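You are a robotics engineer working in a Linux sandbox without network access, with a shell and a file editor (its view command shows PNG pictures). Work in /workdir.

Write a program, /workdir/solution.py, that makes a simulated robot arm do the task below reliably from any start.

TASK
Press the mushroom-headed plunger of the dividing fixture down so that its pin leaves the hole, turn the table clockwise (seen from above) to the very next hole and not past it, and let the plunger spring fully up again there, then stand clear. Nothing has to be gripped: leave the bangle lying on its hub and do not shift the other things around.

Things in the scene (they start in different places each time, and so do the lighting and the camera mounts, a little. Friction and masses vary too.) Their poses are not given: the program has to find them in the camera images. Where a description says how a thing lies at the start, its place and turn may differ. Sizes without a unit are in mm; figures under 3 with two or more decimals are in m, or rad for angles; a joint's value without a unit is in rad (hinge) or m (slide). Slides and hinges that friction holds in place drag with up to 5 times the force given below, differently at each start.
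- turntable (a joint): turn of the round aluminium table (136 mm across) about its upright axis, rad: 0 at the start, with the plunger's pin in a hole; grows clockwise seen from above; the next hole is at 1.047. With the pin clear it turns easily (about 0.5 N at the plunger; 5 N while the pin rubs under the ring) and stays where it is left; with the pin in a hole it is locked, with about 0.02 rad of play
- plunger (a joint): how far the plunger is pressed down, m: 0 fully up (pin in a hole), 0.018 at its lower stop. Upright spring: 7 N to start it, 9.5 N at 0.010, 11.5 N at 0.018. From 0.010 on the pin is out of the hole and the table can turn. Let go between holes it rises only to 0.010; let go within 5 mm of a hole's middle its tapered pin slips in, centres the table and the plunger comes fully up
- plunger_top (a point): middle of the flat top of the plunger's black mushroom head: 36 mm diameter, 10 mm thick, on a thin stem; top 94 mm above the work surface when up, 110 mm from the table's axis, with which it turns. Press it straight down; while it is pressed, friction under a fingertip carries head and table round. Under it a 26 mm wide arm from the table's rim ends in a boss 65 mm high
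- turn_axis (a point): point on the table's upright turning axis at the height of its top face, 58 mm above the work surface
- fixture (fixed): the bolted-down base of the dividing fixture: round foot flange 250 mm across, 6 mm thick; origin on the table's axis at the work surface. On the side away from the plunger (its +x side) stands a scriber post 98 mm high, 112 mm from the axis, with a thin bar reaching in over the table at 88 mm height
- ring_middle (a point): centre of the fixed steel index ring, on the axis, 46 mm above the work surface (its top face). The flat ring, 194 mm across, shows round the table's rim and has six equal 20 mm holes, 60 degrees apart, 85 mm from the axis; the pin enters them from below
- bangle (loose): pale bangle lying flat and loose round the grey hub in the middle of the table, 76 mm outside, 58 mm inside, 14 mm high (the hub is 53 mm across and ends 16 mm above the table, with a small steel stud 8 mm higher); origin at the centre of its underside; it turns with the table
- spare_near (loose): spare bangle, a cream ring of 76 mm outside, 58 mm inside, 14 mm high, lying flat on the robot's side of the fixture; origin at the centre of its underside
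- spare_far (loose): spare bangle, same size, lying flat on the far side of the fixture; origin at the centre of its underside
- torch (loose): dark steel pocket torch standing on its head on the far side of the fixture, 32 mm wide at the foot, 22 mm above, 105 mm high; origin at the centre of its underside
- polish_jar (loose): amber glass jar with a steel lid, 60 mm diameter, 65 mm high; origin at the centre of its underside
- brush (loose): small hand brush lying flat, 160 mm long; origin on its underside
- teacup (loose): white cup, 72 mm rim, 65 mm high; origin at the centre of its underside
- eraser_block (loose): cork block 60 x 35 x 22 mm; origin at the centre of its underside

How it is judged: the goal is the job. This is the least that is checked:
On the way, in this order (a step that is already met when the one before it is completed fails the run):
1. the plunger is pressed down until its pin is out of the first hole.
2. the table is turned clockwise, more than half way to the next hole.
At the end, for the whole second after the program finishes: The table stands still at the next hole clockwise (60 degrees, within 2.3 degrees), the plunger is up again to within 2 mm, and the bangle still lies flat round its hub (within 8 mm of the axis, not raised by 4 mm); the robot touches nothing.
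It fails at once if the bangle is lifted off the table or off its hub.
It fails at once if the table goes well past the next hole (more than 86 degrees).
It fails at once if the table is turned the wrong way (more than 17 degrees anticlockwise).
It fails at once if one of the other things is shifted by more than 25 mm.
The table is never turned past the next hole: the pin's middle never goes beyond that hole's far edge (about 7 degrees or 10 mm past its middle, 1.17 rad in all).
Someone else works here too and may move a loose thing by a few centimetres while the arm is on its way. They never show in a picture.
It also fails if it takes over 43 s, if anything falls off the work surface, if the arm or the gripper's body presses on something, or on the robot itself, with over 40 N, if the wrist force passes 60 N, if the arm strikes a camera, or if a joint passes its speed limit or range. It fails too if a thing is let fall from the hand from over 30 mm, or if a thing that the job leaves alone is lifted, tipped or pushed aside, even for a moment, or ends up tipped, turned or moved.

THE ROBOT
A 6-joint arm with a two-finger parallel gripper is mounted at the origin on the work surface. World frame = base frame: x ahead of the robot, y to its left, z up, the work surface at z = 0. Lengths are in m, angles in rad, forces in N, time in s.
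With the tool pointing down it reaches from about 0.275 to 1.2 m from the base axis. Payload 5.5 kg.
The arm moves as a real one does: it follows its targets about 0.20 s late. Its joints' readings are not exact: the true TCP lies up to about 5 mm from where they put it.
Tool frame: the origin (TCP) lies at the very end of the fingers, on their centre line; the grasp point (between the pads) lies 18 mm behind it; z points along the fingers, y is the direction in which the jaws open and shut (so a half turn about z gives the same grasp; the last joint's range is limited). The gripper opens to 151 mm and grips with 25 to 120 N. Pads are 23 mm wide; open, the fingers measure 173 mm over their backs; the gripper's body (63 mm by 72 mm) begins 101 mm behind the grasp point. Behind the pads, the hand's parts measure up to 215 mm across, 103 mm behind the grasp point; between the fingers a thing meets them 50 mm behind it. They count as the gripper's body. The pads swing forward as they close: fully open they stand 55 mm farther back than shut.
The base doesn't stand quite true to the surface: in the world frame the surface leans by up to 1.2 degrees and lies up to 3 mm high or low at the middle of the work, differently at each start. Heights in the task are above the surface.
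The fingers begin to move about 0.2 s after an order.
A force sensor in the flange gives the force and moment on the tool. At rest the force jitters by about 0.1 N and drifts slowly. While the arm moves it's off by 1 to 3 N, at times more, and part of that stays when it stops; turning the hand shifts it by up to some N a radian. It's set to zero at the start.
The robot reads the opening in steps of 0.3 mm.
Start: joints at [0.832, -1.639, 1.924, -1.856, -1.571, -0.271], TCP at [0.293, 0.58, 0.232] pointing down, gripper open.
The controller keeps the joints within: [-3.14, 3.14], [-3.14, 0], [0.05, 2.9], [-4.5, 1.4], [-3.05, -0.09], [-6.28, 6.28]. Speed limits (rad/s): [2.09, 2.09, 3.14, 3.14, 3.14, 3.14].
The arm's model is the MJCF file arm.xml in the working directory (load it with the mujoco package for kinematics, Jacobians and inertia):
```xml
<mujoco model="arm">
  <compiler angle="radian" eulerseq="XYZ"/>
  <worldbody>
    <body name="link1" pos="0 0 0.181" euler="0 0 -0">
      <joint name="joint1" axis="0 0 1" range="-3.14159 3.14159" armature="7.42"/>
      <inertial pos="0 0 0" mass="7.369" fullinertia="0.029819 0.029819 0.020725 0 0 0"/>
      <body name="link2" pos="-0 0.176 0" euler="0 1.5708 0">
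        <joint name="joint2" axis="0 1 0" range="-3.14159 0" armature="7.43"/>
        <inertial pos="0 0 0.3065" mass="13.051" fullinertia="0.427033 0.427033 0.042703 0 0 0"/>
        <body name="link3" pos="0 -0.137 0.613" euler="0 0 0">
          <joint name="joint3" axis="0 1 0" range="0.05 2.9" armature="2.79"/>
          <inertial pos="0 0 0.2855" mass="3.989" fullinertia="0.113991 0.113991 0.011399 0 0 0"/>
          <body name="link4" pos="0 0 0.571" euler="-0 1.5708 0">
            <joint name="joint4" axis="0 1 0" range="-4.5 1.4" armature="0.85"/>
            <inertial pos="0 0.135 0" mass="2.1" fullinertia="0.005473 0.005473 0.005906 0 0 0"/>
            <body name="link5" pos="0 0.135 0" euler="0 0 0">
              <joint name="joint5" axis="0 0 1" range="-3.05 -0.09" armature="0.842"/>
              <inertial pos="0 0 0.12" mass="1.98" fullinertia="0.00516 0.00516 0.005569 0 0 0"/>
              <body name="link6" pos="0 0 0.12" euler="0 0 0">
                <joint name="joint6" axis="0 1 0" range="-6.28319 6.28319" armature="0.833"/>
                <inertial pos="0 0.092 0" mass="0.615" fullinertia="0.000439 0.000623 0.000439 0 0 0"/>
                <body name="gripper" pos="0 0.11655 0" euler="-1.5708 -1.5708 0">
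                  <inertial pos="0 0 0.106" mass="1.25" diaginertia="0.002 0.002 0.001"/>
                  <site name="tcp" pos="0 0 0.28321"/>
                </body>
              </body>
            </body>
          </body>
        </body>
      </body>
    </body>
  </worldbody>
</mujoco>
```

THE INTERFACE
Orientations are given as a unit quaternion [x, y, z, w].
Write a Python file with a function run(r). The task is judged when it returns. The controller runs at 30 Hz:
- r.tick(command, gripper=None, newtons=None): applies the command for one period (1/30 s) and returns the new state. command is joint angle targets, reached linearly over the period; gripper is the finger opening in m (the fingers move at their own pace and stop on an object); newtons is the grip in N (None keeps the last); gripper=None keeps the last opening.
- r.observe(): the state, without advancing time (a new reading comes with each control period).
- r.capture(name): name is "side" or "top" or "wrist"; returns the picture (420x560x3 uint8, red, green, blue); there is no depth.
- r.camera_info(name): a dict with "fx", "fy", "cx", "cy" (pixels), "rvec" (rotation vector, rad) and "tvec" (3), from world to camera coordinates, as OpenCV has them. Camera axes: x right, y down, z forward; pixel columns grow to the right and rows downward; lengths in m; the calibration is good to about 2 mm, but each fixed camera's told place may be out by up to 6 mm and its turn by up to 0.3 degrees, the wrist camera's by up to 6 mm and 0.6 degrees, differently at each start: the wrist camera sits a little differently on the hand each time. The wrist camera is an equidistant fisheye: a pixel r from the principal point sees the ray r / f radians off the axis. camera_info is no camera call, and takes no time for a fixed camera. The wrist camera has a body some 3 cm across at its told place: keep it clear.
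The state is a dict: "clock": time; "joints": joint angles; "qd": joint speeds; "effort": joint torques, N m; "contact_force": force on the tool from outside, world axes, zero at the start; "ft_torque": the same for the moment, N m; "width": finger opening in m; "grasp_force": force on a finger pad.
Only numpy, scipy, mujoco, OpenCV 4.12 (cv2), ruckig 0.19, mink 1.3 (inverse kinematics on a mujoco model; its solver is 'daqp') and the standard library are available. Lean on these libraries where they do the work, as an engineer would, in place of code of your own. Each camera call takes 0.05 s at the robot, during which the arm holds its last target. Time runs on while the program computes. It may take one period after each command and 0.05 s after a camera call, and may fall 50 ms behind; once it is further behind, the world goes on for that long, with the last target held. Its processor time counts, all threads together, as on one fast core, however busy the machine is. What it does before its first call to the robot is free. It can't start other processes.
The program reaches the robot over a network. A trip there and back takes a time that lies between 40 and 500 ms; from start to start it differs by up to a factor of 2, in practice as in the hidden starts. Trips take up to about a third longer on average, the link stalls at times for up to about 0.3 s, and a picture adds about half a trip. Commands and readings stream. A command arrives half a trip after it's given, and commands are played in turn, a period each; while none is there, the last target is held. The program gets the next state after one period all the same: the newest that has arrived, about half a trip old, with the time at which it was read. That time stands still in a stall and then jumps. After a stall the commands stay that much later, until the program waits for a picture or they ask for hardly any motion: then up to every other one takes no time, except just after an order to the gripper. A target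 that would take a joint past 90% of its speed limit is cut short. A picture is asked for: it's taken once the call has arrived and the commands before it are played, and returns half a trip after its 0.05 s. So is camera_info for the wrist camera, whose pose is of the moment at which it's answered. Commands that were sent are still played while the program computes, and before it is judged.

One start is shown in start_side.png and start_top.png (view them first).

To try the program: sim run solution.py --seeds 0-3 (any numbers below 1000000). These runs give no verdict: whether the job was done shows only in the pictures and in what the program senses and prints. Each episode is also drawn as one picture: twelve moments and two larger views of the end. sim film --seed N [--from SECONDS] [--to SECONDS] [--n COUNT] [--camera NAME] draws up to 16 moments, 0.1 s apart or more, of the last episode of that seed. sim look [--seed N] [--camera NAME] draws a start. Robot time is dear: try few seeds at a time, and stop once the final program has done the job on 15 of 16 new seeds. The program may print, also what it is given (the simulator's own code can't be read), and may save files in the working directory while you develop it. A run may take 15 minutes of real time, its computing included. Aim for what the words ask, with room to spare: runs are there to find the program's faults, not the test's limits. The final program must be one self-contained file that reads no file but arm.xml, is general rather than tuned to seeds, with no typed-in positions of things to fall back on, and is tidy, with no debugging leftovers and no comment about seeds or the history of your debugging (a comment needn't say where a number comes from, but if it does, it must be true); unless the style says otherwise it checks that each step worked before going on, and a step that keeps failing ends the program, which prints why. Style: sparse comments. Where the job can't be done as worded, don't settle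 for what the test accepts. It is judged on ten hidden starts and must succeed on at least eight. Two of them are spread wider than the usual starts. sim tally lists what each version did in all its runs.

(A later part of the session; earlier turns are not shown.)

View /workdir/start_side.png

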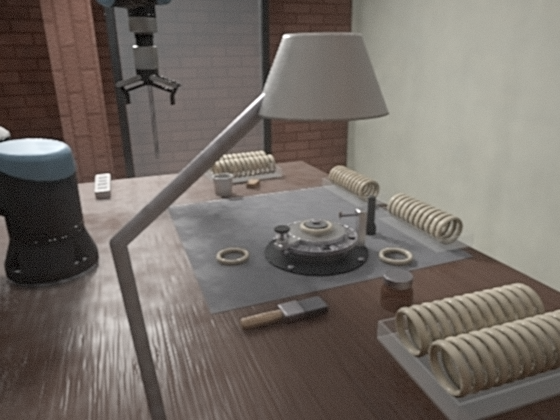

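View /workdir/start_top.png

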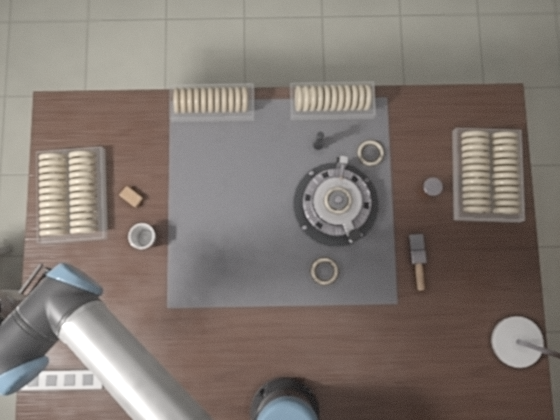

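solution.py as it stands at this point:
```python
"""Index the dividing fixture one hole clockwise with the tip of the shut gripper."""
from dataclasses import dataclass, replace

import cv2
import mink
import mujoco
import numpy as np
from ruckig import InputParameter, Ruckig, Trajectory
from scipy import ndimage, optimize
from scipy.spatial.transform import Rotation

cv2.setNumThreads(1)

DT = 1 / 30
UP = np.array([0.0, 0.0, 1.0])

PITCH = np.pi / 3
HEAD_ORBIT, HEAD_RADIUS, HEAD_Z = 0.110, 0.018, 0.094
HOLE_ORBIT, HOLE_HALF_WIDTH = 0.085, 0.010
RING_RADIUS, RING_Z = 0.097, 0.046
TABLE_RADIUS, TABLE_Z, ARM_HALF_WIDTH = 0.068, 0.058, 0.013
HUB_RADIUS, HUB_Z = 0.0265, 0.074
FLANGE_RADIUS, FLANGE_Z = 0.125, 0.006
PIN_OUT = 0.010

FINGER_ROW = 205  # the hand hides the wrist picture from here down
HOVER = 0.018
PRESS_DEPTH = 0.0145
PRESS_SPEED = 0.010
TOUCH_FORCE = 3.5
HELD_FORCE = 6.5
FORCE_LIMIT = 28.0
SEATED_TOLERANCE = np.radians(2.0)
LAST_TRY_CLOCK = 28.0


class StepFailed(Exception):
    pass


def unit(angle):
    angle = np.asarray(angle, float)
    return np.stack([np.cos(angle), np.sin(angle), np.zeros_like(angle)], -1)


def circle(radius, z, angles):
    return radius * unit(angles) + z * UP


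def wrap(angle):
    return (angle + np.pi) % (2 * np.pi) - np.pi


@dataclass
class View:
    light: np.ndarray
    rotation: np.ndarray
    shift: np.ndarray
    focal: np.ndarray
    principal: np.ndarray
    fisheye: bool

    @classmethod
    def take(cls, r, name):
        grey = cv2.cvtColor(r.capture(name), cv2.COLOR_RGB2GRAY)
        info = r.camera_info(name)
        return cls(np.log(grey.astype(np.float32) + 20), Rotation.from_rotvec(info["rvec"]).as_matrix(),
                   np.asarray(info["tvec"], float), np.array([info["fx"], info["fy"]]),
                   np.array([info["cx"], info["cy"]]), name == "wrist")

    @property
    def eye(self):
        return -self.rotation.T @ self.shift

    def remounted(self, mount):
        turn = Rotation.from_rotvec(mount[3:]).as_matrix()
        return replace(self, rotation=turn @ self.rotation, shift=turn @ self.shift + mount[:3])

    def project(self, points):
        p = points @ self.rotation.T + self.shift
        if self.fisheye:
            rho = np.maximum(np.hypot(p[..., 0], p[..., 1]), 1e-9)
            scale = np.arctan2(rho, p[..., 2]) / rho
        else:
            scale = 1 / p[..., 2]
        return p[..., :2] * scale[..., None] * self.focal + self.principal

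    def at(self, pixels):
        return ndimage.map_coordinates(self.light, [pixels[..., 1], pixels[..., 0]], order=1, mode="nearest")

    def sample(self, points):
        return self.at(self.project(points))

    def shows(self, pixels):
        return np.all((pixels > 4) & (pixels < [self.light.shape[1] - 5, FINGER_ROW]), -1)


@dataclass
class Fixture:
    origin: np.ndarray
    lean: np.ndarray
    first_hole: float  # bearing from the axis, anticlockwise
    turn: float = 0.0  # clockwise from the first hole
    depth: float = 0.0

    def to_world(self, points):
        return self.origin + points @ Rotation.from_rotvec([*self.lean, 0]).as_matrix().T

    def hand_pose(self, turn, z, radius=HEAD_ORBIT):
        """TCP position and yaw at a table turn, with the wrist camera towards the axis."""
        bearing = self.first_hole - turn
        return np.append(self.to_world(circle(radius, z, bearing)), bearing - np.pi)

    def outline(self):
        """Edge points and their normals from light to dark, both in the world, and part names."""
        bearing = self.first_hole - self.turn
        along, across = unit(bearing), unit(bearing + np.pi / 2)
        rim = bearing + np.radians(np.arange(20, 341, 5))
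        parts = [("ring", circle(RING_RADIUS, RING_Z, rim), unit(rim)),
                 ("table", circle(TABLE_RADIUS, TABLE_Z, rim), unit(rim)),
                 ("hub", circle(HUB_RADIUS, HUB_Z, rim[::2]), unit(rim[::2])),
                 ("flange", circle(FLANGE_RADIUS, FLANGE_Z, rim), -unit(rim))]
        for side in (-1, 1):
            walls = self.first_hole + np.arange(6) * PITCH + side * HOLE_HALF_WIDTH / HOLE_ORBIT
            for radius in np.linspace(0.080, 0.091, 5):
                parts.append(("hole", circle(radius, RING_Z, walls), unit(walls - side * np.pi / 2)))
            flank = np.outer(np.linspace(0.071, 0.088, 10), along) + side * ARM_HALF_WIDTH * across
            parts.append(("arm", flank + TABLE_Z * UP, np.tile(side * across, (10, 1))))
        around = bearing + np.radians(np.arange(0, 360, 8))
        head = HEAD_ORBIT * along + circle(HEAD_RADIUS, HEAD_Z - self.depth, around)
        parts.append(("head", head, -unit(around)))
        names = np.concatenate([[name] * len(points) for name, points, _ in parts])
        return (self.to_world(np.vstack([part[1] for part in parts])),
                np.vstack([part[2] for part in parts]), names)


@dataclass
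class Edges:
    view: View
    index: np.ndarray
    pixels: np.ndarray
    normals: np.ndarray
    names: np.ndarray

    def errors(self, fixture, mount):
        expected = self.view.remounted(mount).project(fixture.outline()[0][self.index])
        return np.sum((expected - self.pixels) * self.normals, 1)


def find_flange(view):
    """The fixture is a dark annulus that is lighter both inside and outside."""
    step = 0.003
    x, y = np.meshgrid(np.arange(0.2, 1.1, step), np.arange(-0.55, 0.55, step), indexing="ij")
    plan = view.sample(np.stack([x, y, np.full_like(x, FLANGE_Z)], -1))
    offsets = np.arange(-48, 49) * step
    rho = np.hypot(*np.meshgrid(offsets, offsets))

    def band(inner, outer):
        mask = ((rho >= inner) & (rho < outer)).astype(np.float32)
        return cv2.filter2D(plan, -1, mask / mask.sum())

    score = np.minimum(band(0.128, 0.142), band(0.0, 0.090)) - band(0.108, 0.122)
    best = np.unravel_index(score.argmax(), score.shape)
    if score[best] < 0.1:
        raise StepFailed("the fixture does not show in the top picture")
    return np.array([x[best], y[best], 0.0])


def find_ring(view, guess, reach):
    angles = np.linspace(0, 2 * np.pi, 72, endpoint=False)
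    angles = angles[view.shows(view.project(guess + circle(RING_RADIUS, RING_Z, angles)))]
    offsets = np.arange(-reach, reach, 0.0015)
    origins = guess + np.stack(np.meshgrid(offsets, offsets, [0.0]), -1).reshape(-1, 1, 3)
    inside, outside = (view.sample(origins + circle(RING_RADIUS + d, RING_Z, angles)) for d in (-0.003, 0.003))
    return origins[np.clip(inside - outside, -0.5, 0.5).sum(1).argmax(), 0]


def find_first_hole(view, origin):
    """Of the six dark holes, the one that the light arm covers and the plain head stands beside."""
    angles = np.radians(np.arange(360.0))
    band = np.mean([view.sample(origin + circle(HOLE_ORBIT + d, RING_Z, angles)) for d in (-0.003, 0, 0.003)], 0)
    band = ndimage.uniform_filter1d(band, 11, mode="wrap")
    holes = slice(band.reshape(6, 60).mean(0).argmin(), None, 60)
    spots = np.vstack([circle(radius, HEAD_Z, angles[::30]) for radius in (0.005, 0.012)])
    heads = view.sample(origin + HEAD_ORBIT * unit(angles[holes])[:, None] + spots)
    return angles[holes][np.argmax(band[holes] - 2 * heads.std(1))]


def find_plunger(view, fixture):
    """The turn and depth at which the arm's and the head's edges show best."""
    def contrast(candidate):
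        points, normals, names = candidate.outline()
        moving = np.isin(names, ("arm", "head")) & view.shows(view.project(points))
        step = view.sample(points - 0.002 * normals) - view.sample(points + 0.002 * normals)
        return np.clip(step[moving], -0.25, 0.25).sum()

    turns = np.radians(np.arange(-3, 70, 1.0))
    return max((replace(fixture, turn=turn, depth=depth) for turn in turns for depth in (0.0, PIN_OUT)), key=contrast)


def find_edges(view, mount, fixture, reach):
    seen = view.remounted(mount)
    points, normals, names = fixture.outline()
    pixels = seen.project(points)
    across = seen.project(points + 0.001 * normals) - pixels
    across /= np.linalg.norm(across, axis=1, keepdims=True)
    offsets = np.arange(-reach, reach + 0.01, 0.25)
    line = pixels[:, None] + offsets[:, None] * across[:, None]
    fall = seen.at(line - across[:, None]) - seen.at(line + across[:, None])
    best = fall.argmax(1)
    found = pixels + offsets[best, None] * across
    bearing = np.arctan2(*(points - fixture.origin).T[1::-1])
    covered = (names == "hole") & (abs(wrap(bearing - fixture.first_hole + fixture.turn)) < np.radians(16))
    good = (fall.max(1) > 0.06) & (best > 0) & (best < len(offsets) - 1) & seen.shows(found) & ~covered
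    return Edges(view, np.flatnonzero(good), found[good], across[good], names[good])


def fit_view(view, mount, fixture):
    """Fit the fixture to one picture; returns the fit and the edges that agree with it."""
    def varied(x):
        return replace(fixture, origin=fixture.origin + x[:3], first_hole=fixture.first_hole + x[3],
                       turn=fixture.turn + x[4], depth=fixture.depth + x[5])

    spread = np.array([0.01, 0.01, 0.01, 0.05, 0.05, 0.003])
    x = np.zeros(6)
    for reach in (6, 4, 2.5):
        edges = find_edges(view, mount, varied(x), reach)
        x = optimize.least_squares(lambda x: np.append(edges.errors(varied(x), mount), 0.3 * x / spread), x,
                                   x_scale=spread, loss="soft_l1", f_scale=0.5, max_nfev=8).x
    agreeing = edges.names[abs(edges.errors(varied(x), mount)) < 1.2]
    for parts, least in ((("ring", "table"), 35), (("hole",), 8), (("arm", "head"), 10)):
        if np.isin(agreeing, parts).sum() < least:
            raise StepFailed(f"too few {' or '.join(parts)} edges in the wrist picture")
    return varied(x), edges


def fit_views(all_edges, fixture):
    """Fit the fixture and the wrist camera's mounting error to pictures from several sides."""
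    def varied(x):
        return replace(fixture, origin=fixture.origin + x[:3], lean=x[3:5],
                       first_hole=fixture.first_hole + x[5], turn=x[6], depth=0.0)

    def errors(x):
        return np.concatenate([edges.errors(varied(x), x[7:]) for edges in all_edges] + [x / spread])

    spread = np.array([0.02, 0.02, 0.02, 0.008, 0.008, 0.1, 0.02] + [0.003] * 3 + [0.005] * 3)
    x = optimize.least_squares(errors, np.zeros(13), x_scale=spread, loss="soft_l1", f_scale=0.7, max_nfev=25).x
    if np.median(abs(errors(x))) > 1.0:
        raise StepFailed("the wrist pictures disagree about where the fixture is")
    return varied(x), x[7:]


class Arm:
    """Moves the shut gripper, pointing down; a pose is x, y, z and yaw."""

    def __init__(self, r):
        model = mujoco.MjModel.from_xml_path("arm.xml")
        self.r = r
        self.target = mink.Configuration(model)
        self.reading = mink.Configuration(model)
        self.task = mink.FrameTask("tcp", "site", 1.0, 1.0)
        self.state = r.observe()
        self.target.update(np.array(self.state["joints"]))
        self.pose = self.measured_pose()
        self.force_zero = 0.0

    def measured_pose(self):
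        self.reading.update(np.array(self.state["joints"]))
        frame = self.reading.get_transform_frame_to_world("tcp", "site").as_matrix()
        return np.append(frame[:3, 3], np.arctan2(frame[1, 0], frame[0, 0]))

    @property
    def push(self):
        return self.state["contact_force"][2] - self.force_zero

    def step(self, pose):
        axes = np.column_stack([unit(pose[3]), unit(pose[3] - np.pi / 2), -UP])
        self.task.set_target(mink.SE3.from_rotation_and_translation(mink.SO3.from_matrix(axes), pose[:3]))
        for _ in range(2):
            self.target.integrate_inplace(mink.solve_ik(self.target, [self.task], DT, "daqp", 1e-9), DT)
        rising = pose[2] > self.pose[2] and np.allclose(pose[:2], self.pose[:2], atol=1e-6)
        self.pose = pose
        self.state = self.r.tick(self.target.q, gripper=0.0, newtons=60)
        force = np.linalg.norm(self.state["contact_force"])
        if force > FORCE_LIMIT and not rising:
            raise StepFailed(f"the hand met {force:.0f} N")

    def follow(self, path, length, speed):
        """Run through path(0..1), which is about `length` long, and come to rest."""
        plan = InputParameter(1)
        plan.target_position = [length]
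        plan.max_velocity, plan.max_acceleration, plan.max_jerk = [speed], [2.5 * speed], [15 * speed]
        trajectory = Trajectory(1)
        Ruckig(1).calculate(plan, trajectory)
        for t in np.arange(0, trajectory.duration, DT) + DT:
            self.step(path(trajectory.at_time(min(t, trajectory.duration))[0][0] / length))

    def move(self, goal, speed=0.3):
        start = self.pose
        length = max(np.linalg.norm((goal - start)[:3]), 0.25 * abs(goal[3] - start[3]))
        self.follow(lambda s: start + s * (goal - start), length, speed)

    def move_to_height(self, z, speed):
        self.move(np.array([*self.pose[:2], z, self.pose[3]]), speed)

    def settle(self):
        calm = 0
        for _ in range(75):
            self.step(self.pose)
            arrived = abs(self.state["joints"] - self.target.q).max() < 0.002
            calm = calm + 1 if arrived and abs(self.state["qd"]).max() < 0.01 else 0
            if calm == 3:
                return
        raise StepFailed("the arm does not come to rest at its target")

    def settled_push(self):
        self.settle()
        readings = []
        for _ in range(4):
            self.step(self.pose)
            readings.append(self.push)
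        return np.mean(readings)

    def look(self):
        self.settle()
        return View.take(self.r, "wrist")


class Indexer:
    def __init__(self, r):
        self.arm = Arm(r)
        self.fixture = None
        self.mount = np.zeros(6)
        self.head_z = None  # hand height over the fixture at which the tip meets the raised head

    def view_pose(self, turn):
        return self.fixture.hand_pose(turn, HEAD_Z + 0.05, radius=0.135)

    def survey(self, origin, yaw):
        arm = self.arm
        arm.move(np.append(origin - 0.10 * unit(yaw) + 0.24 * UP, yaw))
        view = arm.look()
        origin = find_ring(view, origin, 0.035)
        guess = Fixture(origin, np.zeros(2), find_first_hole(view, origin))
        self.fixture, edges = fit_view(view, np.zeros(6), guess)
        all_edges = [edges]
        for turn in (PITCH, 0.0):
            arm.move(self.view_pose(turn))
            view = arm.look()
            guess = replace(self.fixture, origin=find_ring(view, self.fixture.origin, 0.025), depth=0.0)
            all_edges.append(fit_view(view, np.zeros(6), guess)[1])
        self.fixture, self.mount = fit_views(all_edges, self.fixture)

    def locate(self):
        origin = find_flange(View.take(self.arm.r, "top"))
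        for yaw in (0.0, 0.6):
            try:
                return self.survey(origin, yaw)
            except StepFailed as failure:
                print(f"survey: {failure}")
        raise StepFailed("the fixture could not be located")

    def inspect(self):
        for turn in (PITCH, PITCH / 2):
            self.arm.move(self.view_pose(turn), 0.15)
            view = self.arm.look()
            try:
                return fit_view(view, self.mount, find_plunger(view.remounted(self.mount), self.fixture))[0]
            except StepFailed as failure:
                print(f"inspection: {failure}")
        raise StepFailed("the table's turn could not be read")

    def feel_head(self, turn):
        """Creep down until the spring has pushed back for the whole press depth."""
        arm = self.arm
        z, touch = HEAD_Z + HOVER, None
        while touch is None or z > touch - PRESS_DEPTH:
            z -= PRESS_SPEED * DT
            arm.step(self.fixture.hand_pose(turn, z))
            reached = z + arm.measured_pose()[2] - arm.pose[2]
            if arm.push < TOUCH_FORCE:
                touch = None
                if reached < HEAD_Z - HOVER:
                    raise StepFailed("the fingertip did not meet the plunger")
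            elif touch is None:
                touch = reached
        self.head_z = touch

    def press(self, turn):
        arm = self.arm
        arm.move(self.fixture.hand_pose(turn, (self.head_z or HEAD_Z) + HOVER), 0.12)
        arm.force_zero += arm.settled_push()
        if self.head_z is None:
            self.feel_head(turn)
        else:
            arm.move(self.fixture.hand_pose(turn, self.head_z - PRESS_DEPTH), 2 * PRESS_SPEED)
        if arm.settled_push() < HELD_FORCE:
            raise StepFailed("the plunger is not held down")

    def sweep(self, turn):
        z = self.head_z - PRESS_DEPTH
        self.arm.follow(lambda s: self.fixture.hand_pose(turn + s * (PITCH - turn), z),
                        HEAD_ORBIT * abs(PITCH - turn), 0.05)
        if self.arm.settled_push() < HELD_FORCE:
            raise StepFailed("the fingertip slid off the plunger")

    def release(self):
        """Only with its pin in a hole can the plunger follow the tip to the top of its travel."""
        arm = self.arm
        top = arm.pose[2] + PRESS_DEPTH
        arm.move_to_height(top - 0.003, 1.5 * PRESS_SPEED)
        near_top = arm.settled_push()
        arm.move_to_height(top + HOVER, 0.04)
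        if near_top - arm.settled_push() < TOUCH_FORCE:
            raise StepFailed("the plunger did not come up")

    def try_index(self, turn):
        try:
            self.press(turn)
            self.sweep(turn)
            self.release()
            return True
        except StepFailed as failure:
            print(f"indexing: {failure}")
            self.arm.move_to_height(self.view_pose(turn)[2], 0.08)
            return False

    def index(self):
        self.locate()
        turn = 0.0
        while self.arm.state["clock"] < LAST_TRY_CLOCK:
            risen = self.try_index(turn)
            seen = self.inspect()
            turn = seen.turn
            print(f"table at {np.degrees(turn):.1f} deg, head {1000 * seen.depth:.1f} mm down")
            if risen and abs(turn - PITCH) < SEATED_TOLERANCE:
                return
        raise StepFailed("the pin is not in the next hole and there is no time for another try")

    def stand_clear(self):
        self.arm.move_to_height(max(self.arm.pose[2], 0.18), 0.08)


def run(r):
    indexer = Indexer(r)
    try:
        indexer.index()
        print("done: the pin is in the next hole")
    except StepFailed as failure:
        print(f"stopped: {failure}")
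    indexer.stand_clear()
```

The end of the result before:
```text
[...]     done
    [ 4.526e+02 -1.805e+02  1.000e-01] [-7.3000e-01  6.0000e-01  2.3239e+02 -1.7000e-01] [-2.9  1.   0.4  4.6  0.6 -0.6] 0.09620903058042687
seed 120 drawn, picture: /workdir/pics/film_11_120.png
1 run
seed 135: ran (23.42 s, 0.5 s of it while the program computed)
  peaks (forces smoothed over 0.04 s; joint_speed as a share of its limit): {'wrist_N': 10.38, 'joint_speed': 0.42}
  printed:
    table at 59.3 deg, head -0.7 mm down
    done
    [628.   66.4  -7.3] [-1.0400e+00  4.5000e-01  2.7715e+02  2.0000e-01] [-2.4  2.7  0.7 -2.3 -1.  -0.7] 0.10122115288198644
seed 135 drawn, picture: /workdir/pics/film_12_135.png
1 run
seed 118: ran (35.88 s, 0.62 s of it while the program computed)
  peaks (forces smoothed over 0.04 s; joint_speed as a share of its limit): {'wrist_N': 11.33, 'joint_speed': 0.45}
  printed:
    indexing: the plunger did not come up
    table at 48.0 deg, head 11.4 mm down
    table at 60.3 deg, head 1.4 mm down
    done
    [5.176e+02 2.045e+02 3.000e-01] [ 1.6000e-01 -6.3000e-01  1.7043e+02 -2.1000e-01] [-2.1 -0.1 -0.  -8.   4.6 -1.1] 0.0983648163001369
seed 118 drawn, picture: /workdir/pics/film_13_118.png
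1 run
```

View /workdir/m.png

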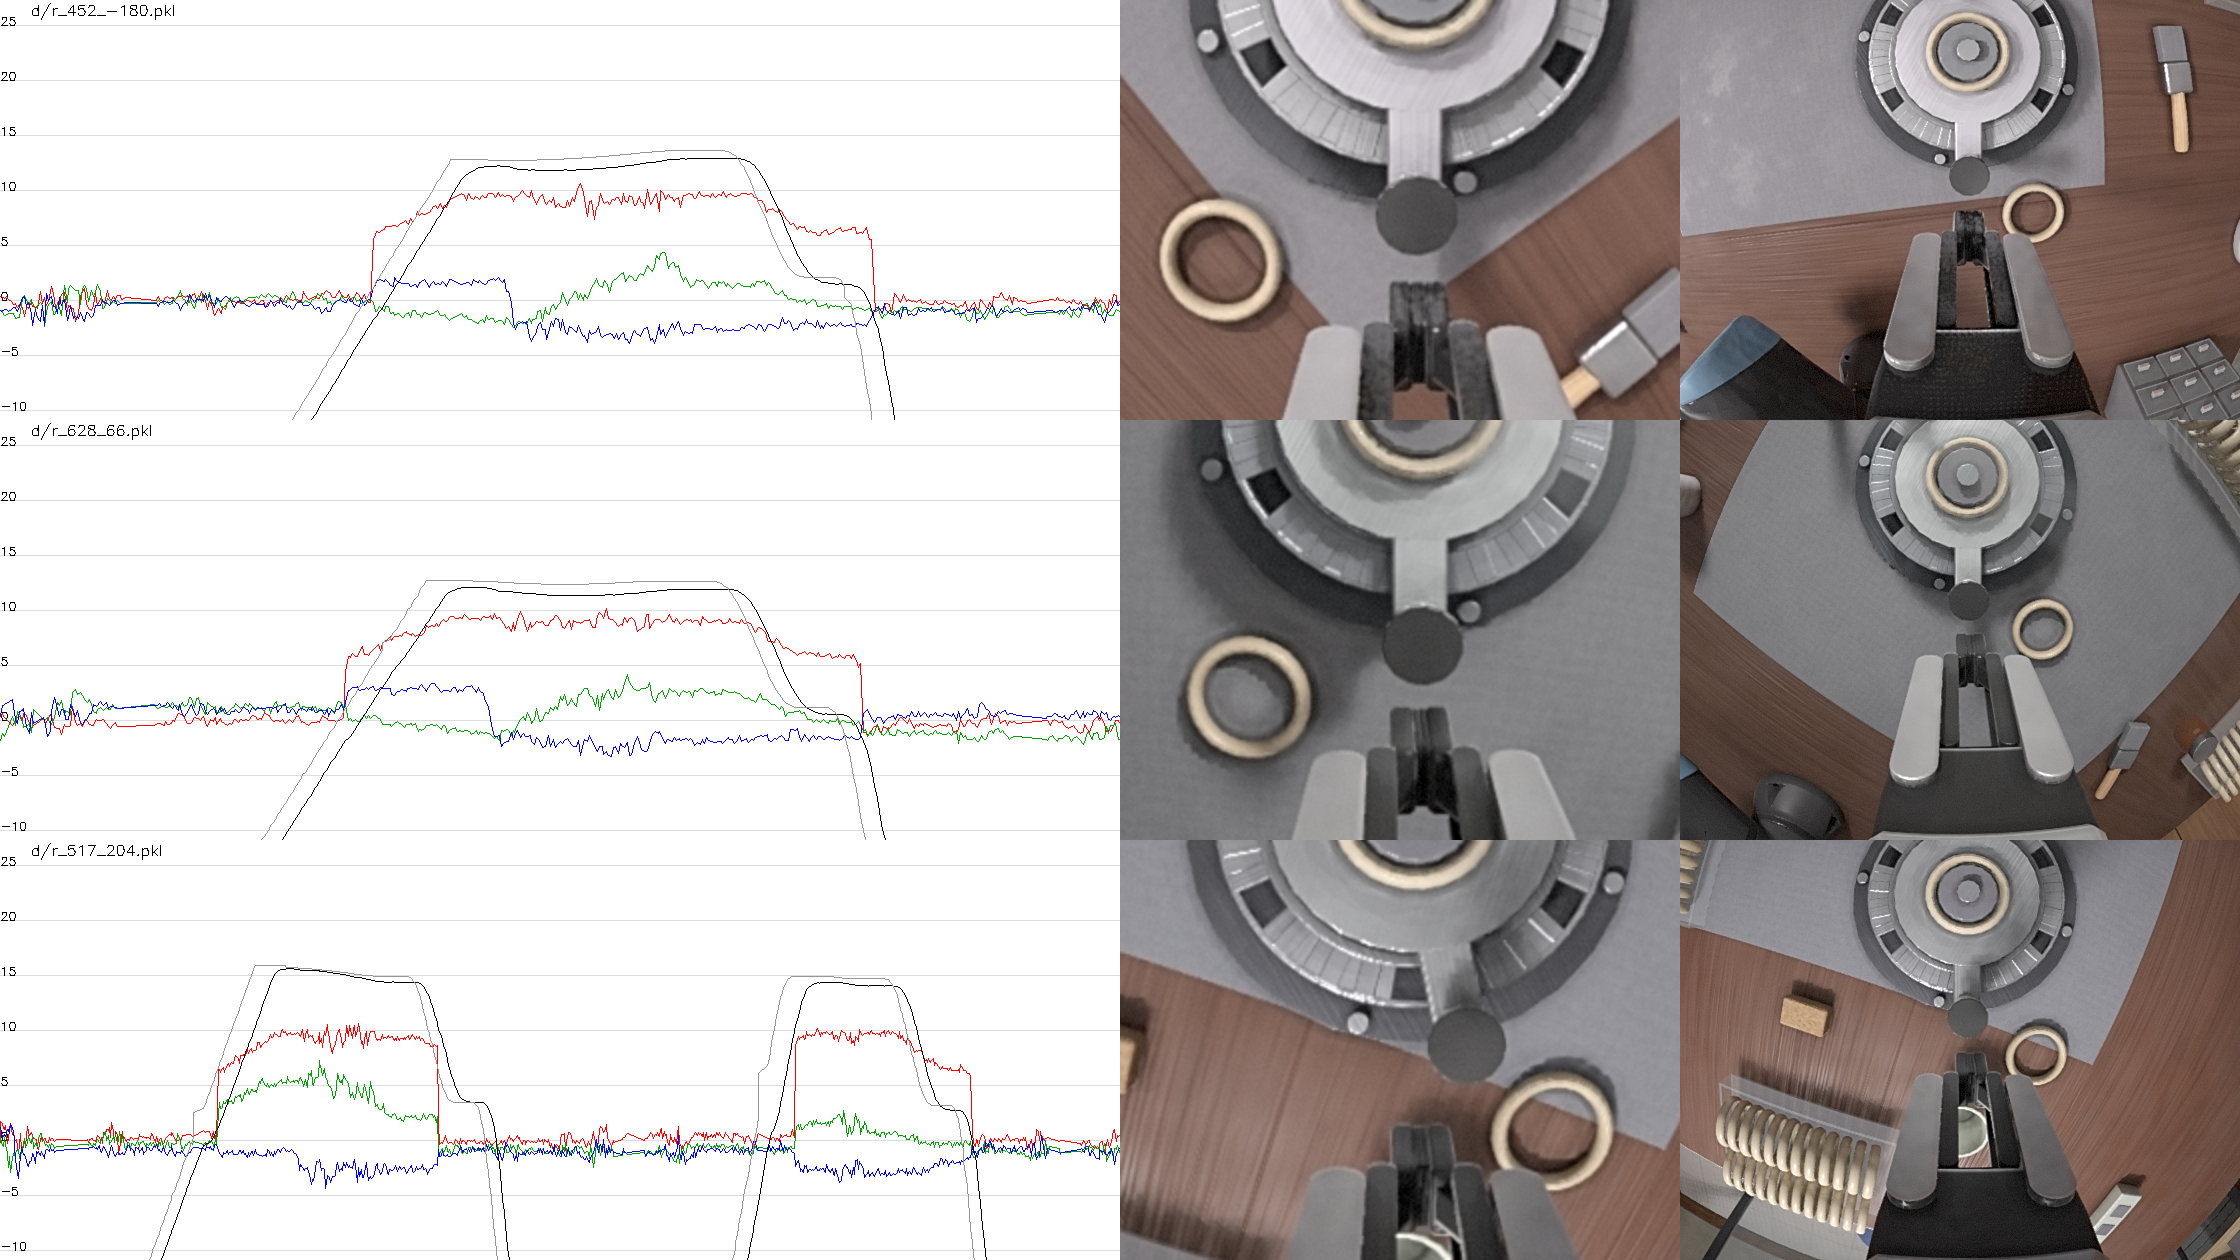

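```bash
cd /workdir; cat > t5.py <<'E'
import solution as S,pickle,glob,numpy as np,inspect
np.set_printoptions(precision=2,suppress=True,linewidth=150)
exec(inspect.getsource(S.find_first_hole).replace("    return angles","    print(np.sort(band[holes]-2*heads.std(1))[::-1][:3],end=' ')\n    return angles"),vars(S))
exec(inspect.getsource(S.fit_view).replace("    for parts, least","    print([int(np.isin(agreeing,p).sum()) for p in (('ring','table'),('hole',),('arm','head'))],end=' ')\n    for parts, least"),vars(S))
class R:
    def __init__(s,w): s.w=w
    def capture(s,n): return s.w[0]
    def camera_info(s,n): return s.w[1]
for f in sorted(glob.glob('d/r_*')):
    log,pics,F,m,hz=pickle.load(open(f,'rb')); F=S.Fixture(**F)
    V=[S.View.take(R(p),p[2]) for p in pics]
    o0=S.find_flange(V[0]); o=S.find_ring(V[1],o0,.035); print((o-o0)[:2]*1e3,end=' ')
    G,_=S.fit_view(V[1],np.zeros(6),S.Fixture(o,np.zeros(2),S.find_first_hole(V[1],o)))
    for v in V[2:4]: S.fit_view(v,np.zeros(6),S.replace(G,origin=S.find_ring(v,G.origin,.025),depth=0))
    try: S.fit_view(V[-1],m,S.find_plunger(V[-1].remounted(m),F))
    except S.StepFailed as e: print(e,end='')
    print()
E
python t5.py; sed -n '/^class Arm/,$p' solution.py; python -m pyflakes solution.py
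```

```text
[-2. 10.] [5.36 4.3  4.29] [126, 50, 59] [91, 36, 62] [92, 37, 60] [91, 40, 64] 
[ 2.5 -3.5] [5.14 4.38 4.36] [127, 50, 58] [92, 40, 64] [89, 38, 61] [92, 38, 54] 
[-0.5  5.5] [5.25 4.02 3.97] [126, 50, 56] [86, 38, 54] [88, 40, 49] [88, 37, 60] 
[ 4. -5.] [5.17 3.92 3.84] [128, 49, 56] [91, 38, 60] [89, 39, 57] [89, 37, 59] 
[ 2.5 -8. ] [5.13 4.5  4.42] [129, 49, 64] [92, 40, 63] [96, 40, 61] [100, 40, 3] too few arm or head edges in the wrist picture
[4. 1.] [5.32 4.25 4.08] [127, 50, 64] [90, 39, 61] [89, 38, 62] [91, 39, 45] 
[-14.  -8.] [5.11 3.89 3.76] [126, 49, 64] [98, 40, 62] [91, 40, 58] [94, 38, 48] 
[2.5 5.5] [5.18 4.27 4.25] [128, 49, 61] [93, 38, 63] [96, 40, 62] [94, 40, 58] 
[-0.5 -2. ] [5.24 3.77 3.45] [127, 50, 63] [91, 38, 57] [90, 36, 52] [92, 40, 45] 
class Arm:
    """Moves the shut gripper, pointing down; a pose is x, y, z and yaw."""

    def __init__(self, r):
        model = mujoco.MjModel.from_xml_path("arm.xml")
        self.r = r
        self.target = mink.Configuration(model)
        self.reading = mink.Configuration(model)
        self.task = mink.FrameTask("tcp", "site", 1.0, 1.0)
        self.state = r.observe()
        self.target.update(np.array(self.state["joints"]))
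        self.pose = self.measured_pose()
        self.force_zero = 0.0

    def measured_pose(self):
        self.reading.update(np.array(self.state["joints"]))
        frame = self.reading.get_transform_frame_to_world("tcp", "site").as_matrix()
        return np.append(frame[:3, 3], np.arctan2(frame[1, 0], frame[0, 0]))

    @property
    def push(self):
        return self.state["contact_force"][2] - self.force_zero

    def step(self, pose):
        axes = np.column_stack([unit(pose[3]), unit(pose[3] - np.pi / 2), -UP])
        self.task.set_target(mink.SE3.from_rotation_and_translation(mink.SO3.from_matrix(axes), pose[:3]))
        for _ in range(2):
            self.target.integrate_inplace(mink.solve_ik(self.target, [self.task], DT, "daqp", 1e-9), DT)
        rising = pose[2] > self.pose[2] and np.allclose(pose[:2], self.pose[:2], atol=1e-6)
        self.pose = pose
        self.state = self.r.tick(self.target.q, gripper=0.0, newtons=60)
        force = np.linalg.norm(self.state["contact_force"])
        if force > FORCE_LIMIT and not rising:
            raise StepFailed(f"the hand met {force:.0f} N")

    def follow(self, path, length, speed):
        """Run through path(0..1), which is about `length` long, and come to rest."""
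        plan = InputParameter(1)
        plan.target_position = [length]
        plan.max_velocity, plan.max_acceleration, plan.max_jerk = [speed], [2.5 * speed], [15 * speed]
        trajectory = Trajectory(1)
        Ruckig(1).calculate(plan, trajectory)
        for t in np.arange(0, trajectory.duration, DT) + DT:
            self.step(path(trajectory.at_time(min(t, trajectory.duration))[0][0] / length))

    def move(self, goal, speed=0.3):
        start = self.pose
        length = max(np.linalg.norm((goal - start)[:3]), 0.25 * abs(goal[3] - start[3]))
        self.follow(lambda s: start + s * (goal - start), length, speed)

    def move_to_height(self, z, speed):
        self.move(np.array([*self.pose[:2], z, self.pose[3]]), speed)

    def settle(self):
        calm = 0
        for _ in range(75):
            self.step(self.pose)
            arrived = abs(self.state["joints"] - self.target.q).max() < 0.002
            calm = calm + 1 if arrived and abs(self.state["qd"]).max() < 0.01 else 0
            if calm == 3:
                return
        raise StepFailed("the arm does not come to rest at its target")

    def settled_push(self):
        self.settle()
        readings = []
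        for _ in range(4):
            self.step(self.pose)
            readings.append(self.push)
        return np.mean(readings)

    def look(self):
        self.settle()
        return View.take(self.r, "wrist")


class Indexer:
    def __init__(self, r):
        self.arm = Arm(r)
        self.fixture = None
        self.mount = np.zeros(6)
        self.head_z = None  # hand height over the fixture at which the tip meets the raised head

    def view_pose(self, turn):
        return self.fixture.hand_pose(turn, HEAD_Z + 0.05, radius=0.135)

    def survey(self, origin, yaw):
        arm = self.arm
        arm.move(np.append(origin - 0.10 * unit(yaw) + 0.24 * UP, yaw))
        view = arm.look()
        origin = find_ring(view, origin, 0.035)
        guess = Fixture(origin, np.zeros(2), find_first_hole(view, origin))
        self.fixture, edges = fit_view(view, np.zeros(6), guess)
        all_edges = [edges]
        for turn in (PITCH, 0.0):
            arm.move(self.view_pose(turn))
            view = arm.look()
            guess = replace(self.fixture, origin=find_ring(view, self.fixture.origin, 0.025), depth=0.0)
            all_edges.append(fit_view(view, np.zeros(6), guess)[1])
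        self.fixture, self.mount = fit_views(all_edges, self.fixture)

    def locate(self):
        origin = find_flange(View.take(self.arm.r, "top"))
        for yaw in (0.0, 0.6):
            try:
                return self.survey(origin, yaw)
            except StepFailed as failure:
                print(f"survey: {failure}")
        raise StepFailed("the fixture could not be located")

    def inspect(self):
        for turn in (PITCH, PITCH / 2):
            self.arm.move(self.view_pose(turn), 0.15)
            view = self.arm.look()
            try:
                return fit_view(view, self.mount, find_plunger(view.remounted(self.mount), self.fixture))[0]
            except StepFailed as failure:
                print(f"inspection: {failure}")
        raise StepFailed("the table's turn could not be read")

    def feel_head(self, turn):
        """Creep down until the spring has pushed back for the whole press depth."""
        arm = self.arm
        z, touch = HEAD_Z + HOVER, None
        while touch is None or z > touch - PRESS_DEPTH:
            z -= PRESS_SPEED * DT
            arm.step(self.fixture.hand_pose(turn, z))
            reached = z + arm.measured_pose()[2] - arm.pose[2]
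            if arm.push < TOUCH_FORCE:
                touch = None
                if reached < HEAD_Z - HOVER:
                    raise StepFailed("the fingertip did not meet the plunger")
            elif touch is None:
                touch = reached
        self.head_z = touch

    def press(self, turn):
        arm = self.arm
        arm.move(self.fixture.hand_pose(turn, (self.head_z or HEAD_Z) + HOVER), 0.12)
        arm.force_zero += arm.settled_push()
        if self.head_z is None:
            self.feel_head(turn)
        else:
            arm.move(self.fixture.hand_pose(turn, self.head_z - PRESS_DEPTH), 2 * PRESS_SPEED)
        if arm.settled_push() < HELD_FORCE:
            raise StepFailed("the plunger is not held down")

    def sweep(self, turn):
        z = self.head_z - PRESS_DEPTH
        self.arm.follow(lambda s: self.fixture.hand_pose(turn + s * (PITCH - turn), z),
                        HEAD_ORBIT * abs(PITCH - turn), 0.05)
        if self.arm.settled_push() < HELD_FORCE:
            raise StepFailed("the fingertip slid off the plunger")

    def release(self):
        """Only with its pin in a hole can the plunger follow the tip to the top of its travel."""
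        arm = self.arm
        top = arm.pose[2] + PRESS_DEPTH
        arm.move_to_height(top - 0.003, 1.5 * PRESS_SPEED)
        near_top = arm.settled_push()
        arm.move_to_height(top + HOVER, 0.04)
        if near_top - arm.settled_push() < TOUCH_FORCE:
            raise StepFailed("the plunger did not come up")

    def try_index(self, turn):
        try:
            self.press(turn)
            self.sweep(turn)
            self.release()
            return True
        except StepFailed as failure:
            print(f"indexing: {failure}")
            self.arm.move_to_height(self.view_pose(turn)[2], 0.08)
            return False

    def index(self):
        self.locate()
        turn = 0.0
        while self.arm.state["clock"] < LAST_TRY_CLOCK:
            risen = self.try_index(turn)
            seen = self.inspect()
            turn = seen.turn
            print(f"table at {np.degrees(turn):.1f} deg, head {1000 * seen.depth:.1f} mm down")
            if risen and abs(turn - PITCH) < SEATED_TOLERANCE:
                return
        raise StepFailed("the pin is not in the next hole and there is no time for another try")

    def stand_clear(self):
        self.arm.move_to_height(max(self.arm.pose[2], 0.18), 0.08)


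def run(r):
    indexer = Indexer(r)
    try:
        indexer.index()
        print("done: the pin is in the next hole")
    except StepFailed as failure:
        print(f"stopped: {failure}")
    indexer.stand_clear()
```

```bash
cd /workdir; python -c "
import pickle,glob
for f in glob.glob('d/r_*'):
    log=pickle.load(open(f,'rb'))[0]; print(max(s['grasp_force'] for q,s in log), max(s['width'] for q,s in log[90:]))
"
```

```text
4.771914912667334 0.0
4.679832107503898 0.0
4.751578804134624 0.0
4.7100111725740135 0.0
4.626943044206655 0.0
4.678131098821723 0.0
4.722479117335752 0.0
4.710166051014539 0.0
4.7156363009708 -0.0
```

```bash
cd /workdir; sim run solution.py --seeds 2000-2007
```

```text
seed 2000: ran (24.36 s, 0.47 s of it while the program computed)
  peaks (forces smoothed over 0.04 s; joint_speed as a share of its limit): {'wrist_N': 12.21, 'joint_speed': 0.48}
  printed:
    table at 59.8 deg, head 0.7 mm down
    done: the pin is in the next hole
seed 2001: ran (24.73 s, 0.49 s of it while the program computed)
  peaks (forces smoothed over 0.04 s; joint_speed as a share of its limit): {'wrist_N': 9.91, 'joint_speed': 0.4}
  printed:
    table at 59.2 deg, head 1.2 mm down
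    done: the pin is in the next hole
seed 2002: ran (24.86 s, 0.47 s of it while the program computed)
  peaks (forces smoothed over 0.04 s; joint_speed as a share of its limit): {'wrist_N': 11.22, 'joint_speed': 0.44}
  printed:
    table at 60.4 deg, head 0.9 mm down
    done: the pin is in the next hole
seed 2003: ran (23.72 s, 0.47 s of it while the program computed)
  peaks (forces smoothed over 0.04 s; joint_speed as a share of its limit): {'wrist_N': 10.14, 'joint_speed': 0.45}
  printed:
    table at 59.2 deg, head -0.9 mm down
    done: the pin is in the next hole
seed 2004: ran (24.86 s, 0.41 s of it while the program computed)
  peaks (forces smoothed over 0.04 s; joint_speed as a share of its limit): {'wrist_N': 11.62, 'joint_speed': 0.44}
  printed:
    table at 59.3 deg, head 1.5 mm down
    done: the pin is in the next hole
seed 2005: ran (24.97 s, 0.5 s of it while the program computed)
  peaks (forces smoothed over 0.04 s; joint_speed as a share of its limit): {'wrist_N': 11.02, 'joint_speed': 0.37}
  printed:
    table at 59.3 deg, head 0.8 mm down
    done: the pin is in the next hole
seed 2006: ran (24.65 s, 0.43 s of it while the program computed)
  peaks (forces smoothed over 0.04 s; joint_speed as a share of its limit): {'wrist_N': 11.71, 'joint_speed': 0.5}
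  printed:
    table at 60.0 deg, head 0.9 mm down
    done: the pin is in the next hole
seed 2007: ran (23.74 s, 0.42 s of it while the program computed)
  peaks (forces smoothed over 0.04 s; joint_speed as a share of its limit): {'wrist_N': 11.07, 'joint_speed': 0.44}
  printed:
    table at 59.3 deg, head 0.9 mm down
    done: the pin is in the next hole
seed 2000 drawn, picture: /workdir/pics/film_21_2000.png
seed 2001 drawn, picture: /workdir/pics/film_21_2001.png
seed 2002 drawn, picture: /workdir/pics/film_21_2002.png
seed 2003 drawn, picture: /workdir/pics/film_21_2003.png
seed 2004 drawn, picture: /workdir/pics/film_21_2004.png
seed 2005 drawn, picture: /workdir/pics/film_21_2005.png
seed 2006 drawn, picture: /workdir/pics/film_21_2006.png
seed 2007 drawn, picture: /workdir/pics/film_21_2007.png
8 run
```

View /workdir/pics/film_21_2001.png

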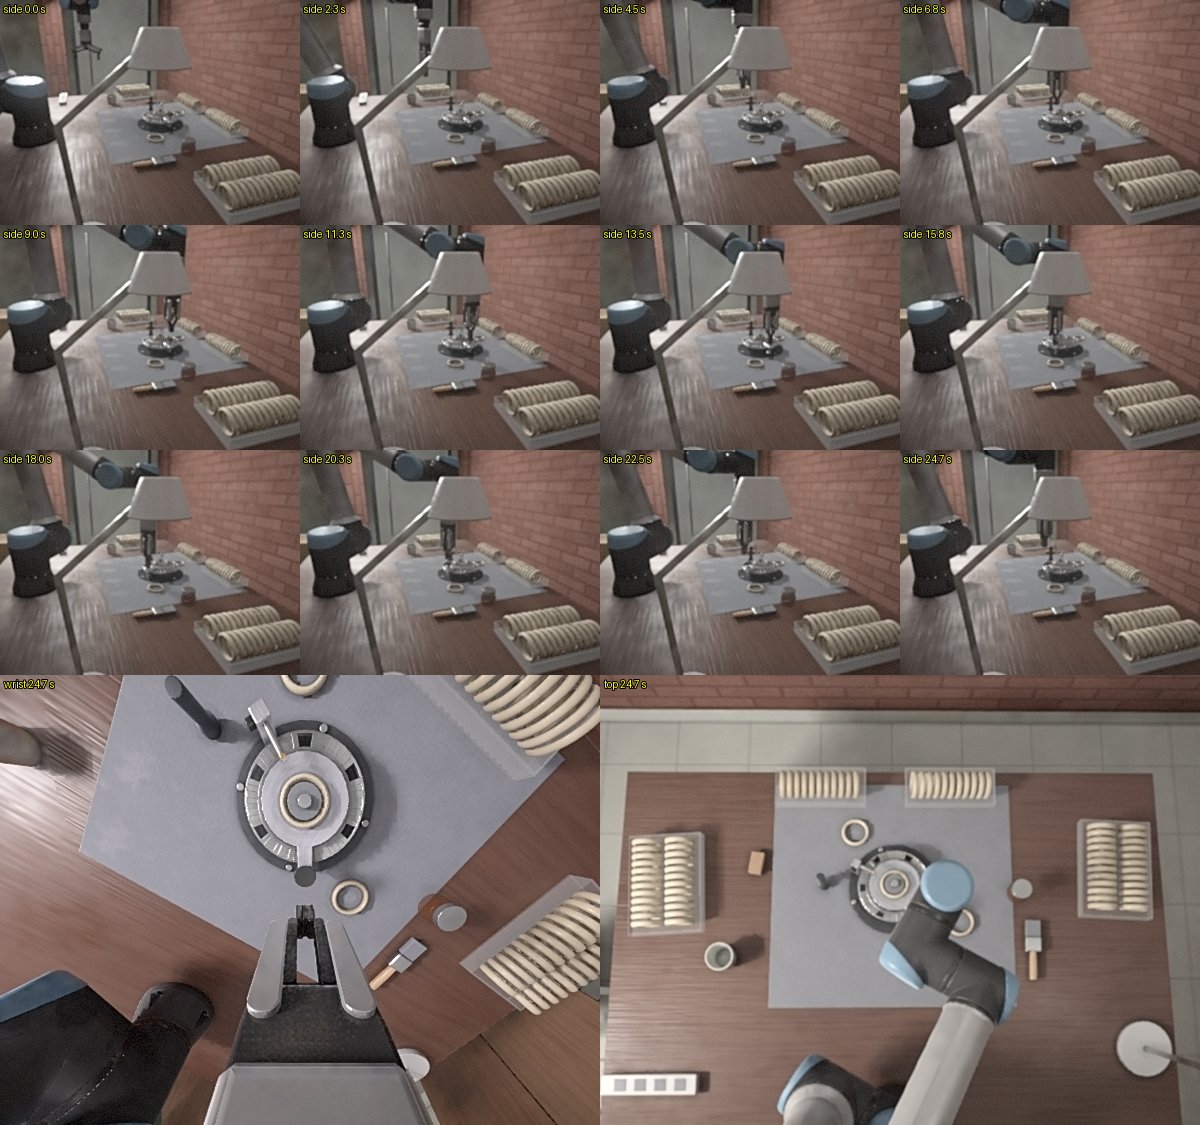

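```bash
cd /workdir; sim run solution.py --seeds 2008-2015 | grep -v -e drawn -e printed; sim tally; python -c "
import cv2,glob,numpy as np
T=[cv2.imread(glob.glob(f'pics/film_*_{s}.png')[0])[675:1000,100:520] for s in range(2000,2016)]
cv2.imwrite('m.png',np.vstack([np.hstack(T[i:i+4]) for i in range(0,16,4)]))"
```

View /workdir/m.png

```text
seed 2008: ran (25.82 s, 0.53 s of it while the program computed)
  peaks (forces smoothed over 0.04 s; joint_speed as a share of its limit): {'wrist_N': 11.64, 'joint_speed': 0.46}
    table at 60.2 deg, head 1.5 mm down
    done: the pin is in the next hole
seed 2009: ran (24.26 s, 0.48 s of it while the program computed)
  peaks (forces smoothed over 0.04 s; joint_speed as a share of its limit): {'wrist_N': 12.1, 'joint_speed': 0.48}
    table at 60.1 deg, head 0.9 mm down
    done: the pin is in the next hole
seed 2010: ran (25.22 s, 0.44 s of it while the program computed)
  peaks (forces smoothed over 0.04 s; joint_speed as a share of its limit): {'wrist_N': 11.31, 'joint_speed': 0.45}
    table at 59.8 deg, head 1.3 mm down
    done: the pin is in the next hole
seed 2011: ran (25.83 s, 0.47 s of it while the program computed)
  peaks (forces smoothed over 0.04 s; joint_speed as a share of its limit): {'wrist_N': 11.94, 'joint_speed': 0.48}
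    table at 60.0 deg, head 1.3 mm down
    done: the pin is in the next hole
seed 2012: ran (25.77 s, 0.42 s of it while the program computed)
  peaks (forces smoothed over 0.04 s; joint_speed as a share of its limit): {'wrist_N': 11.89, 'joint_speed': 0.47}
    table at 59.9 deg, head 1.1 mm down
    done: the pin is in the next hole
seed 2013: ran (24.4 s, 0.46 s of it while the program computed)
  peaks (forces smoothed over 0.04 s; joint_speed as a share of its limit): {'wrist_N': 9.82, 'joint_speed': 0.37}
    table at 59.5 deg, head 0.6 mm down
    done: the pin is in the next hole
seed 2014: ran (23.22 s, 0.42 s of it while the program computed)
  peaks (forces smoothed over 0.04 s; joint_speed as a share of its limit): {'wrist_N': 11.82, 'joint_speed': 0.48}
    table at 59.8 deg, head 1.0 mm down
    done: the pin is in the next hole
seed 2015: ran (25.12 s, 0.49 s of it while the program computed)
  peaks (forces smoothed over 0.04 s; joint_speed as a share of its limit): {'wrist_N': 9.81, 'joint_speed': 0.39}
    table at 59.7 deg, head -0.7 mm down
    done: the pin is in the next hole
8 run
version 1, probe0.py: 1 runs, on seeds 1; peak wrist force 0 N, highest fall 0 mm, largest shift of a thing to be left alone 0 mm
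version 2, probe1.py: 3 runs, on seeds 1-3; peak wrist force 1 N, highest fall 0 mm, largest shift of a thing to be left alone 0 mm
version 3, dev.py: 2 runs, on seeds 1-2; peak wrist force 11 N, highest fall 0 mm, largest shift of a thing to be left alone 0 mm
version 4, dev.py: 4 runs, on seeds 3-6; peak wrist force 12 N, highest fall 0 mm, largest shift of a thing to be left alone 0 mm
version 5, dev.py: 2 runs, on seeds 120,135; peak wrist force 10 N, highest fall 0 mm, largest shift of a thing to be left alone 0 mm
version 6, fault.py: 1 runs, on seeds 118; peak wrist force 11 N, highest fall 0 mm, largest shift of a thing to be left alone 0 mm
version 7, solution.py as it stands: 16 runs, on seeds 2000-2015; peak wrist force 12 N, highest fall 0 mm, largest shift of a thing to be left alone 0 mm
```

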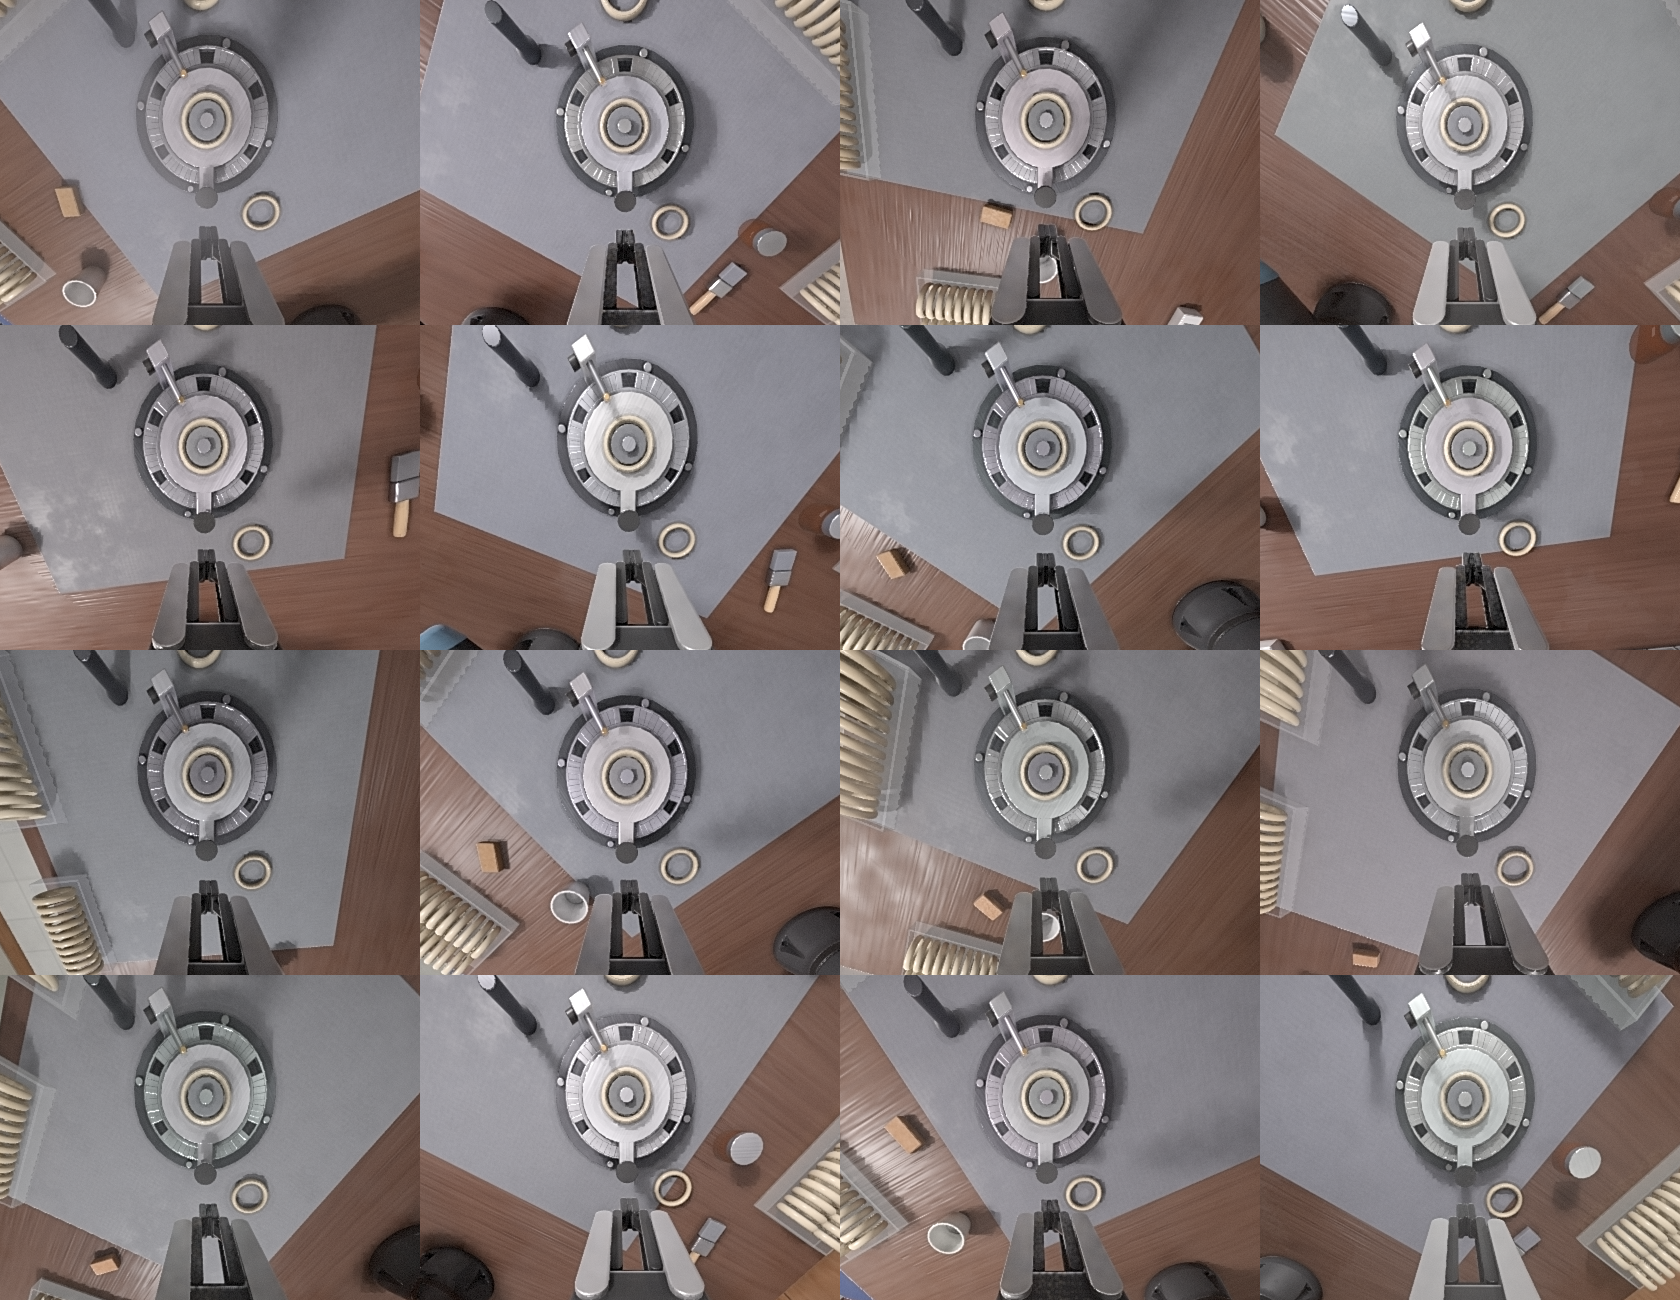

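```bash
cd /workdir; rm -rf d __pycache__ base.py vis.py t?.py probe?.py dev.py fault.py pl.py wrap.txt looks.txt m.png m2.png; ls; sim tally | tail -1
```

```text
arm.xml
pics
solution.py
start_side.png
start_top.png
version 7, solution.py as it stands: 16 runs, on seeds 2000-2015; peak wrist force 12 N, highest fall 0 mm, largest shift of a thing to be left alone 0 mm
```

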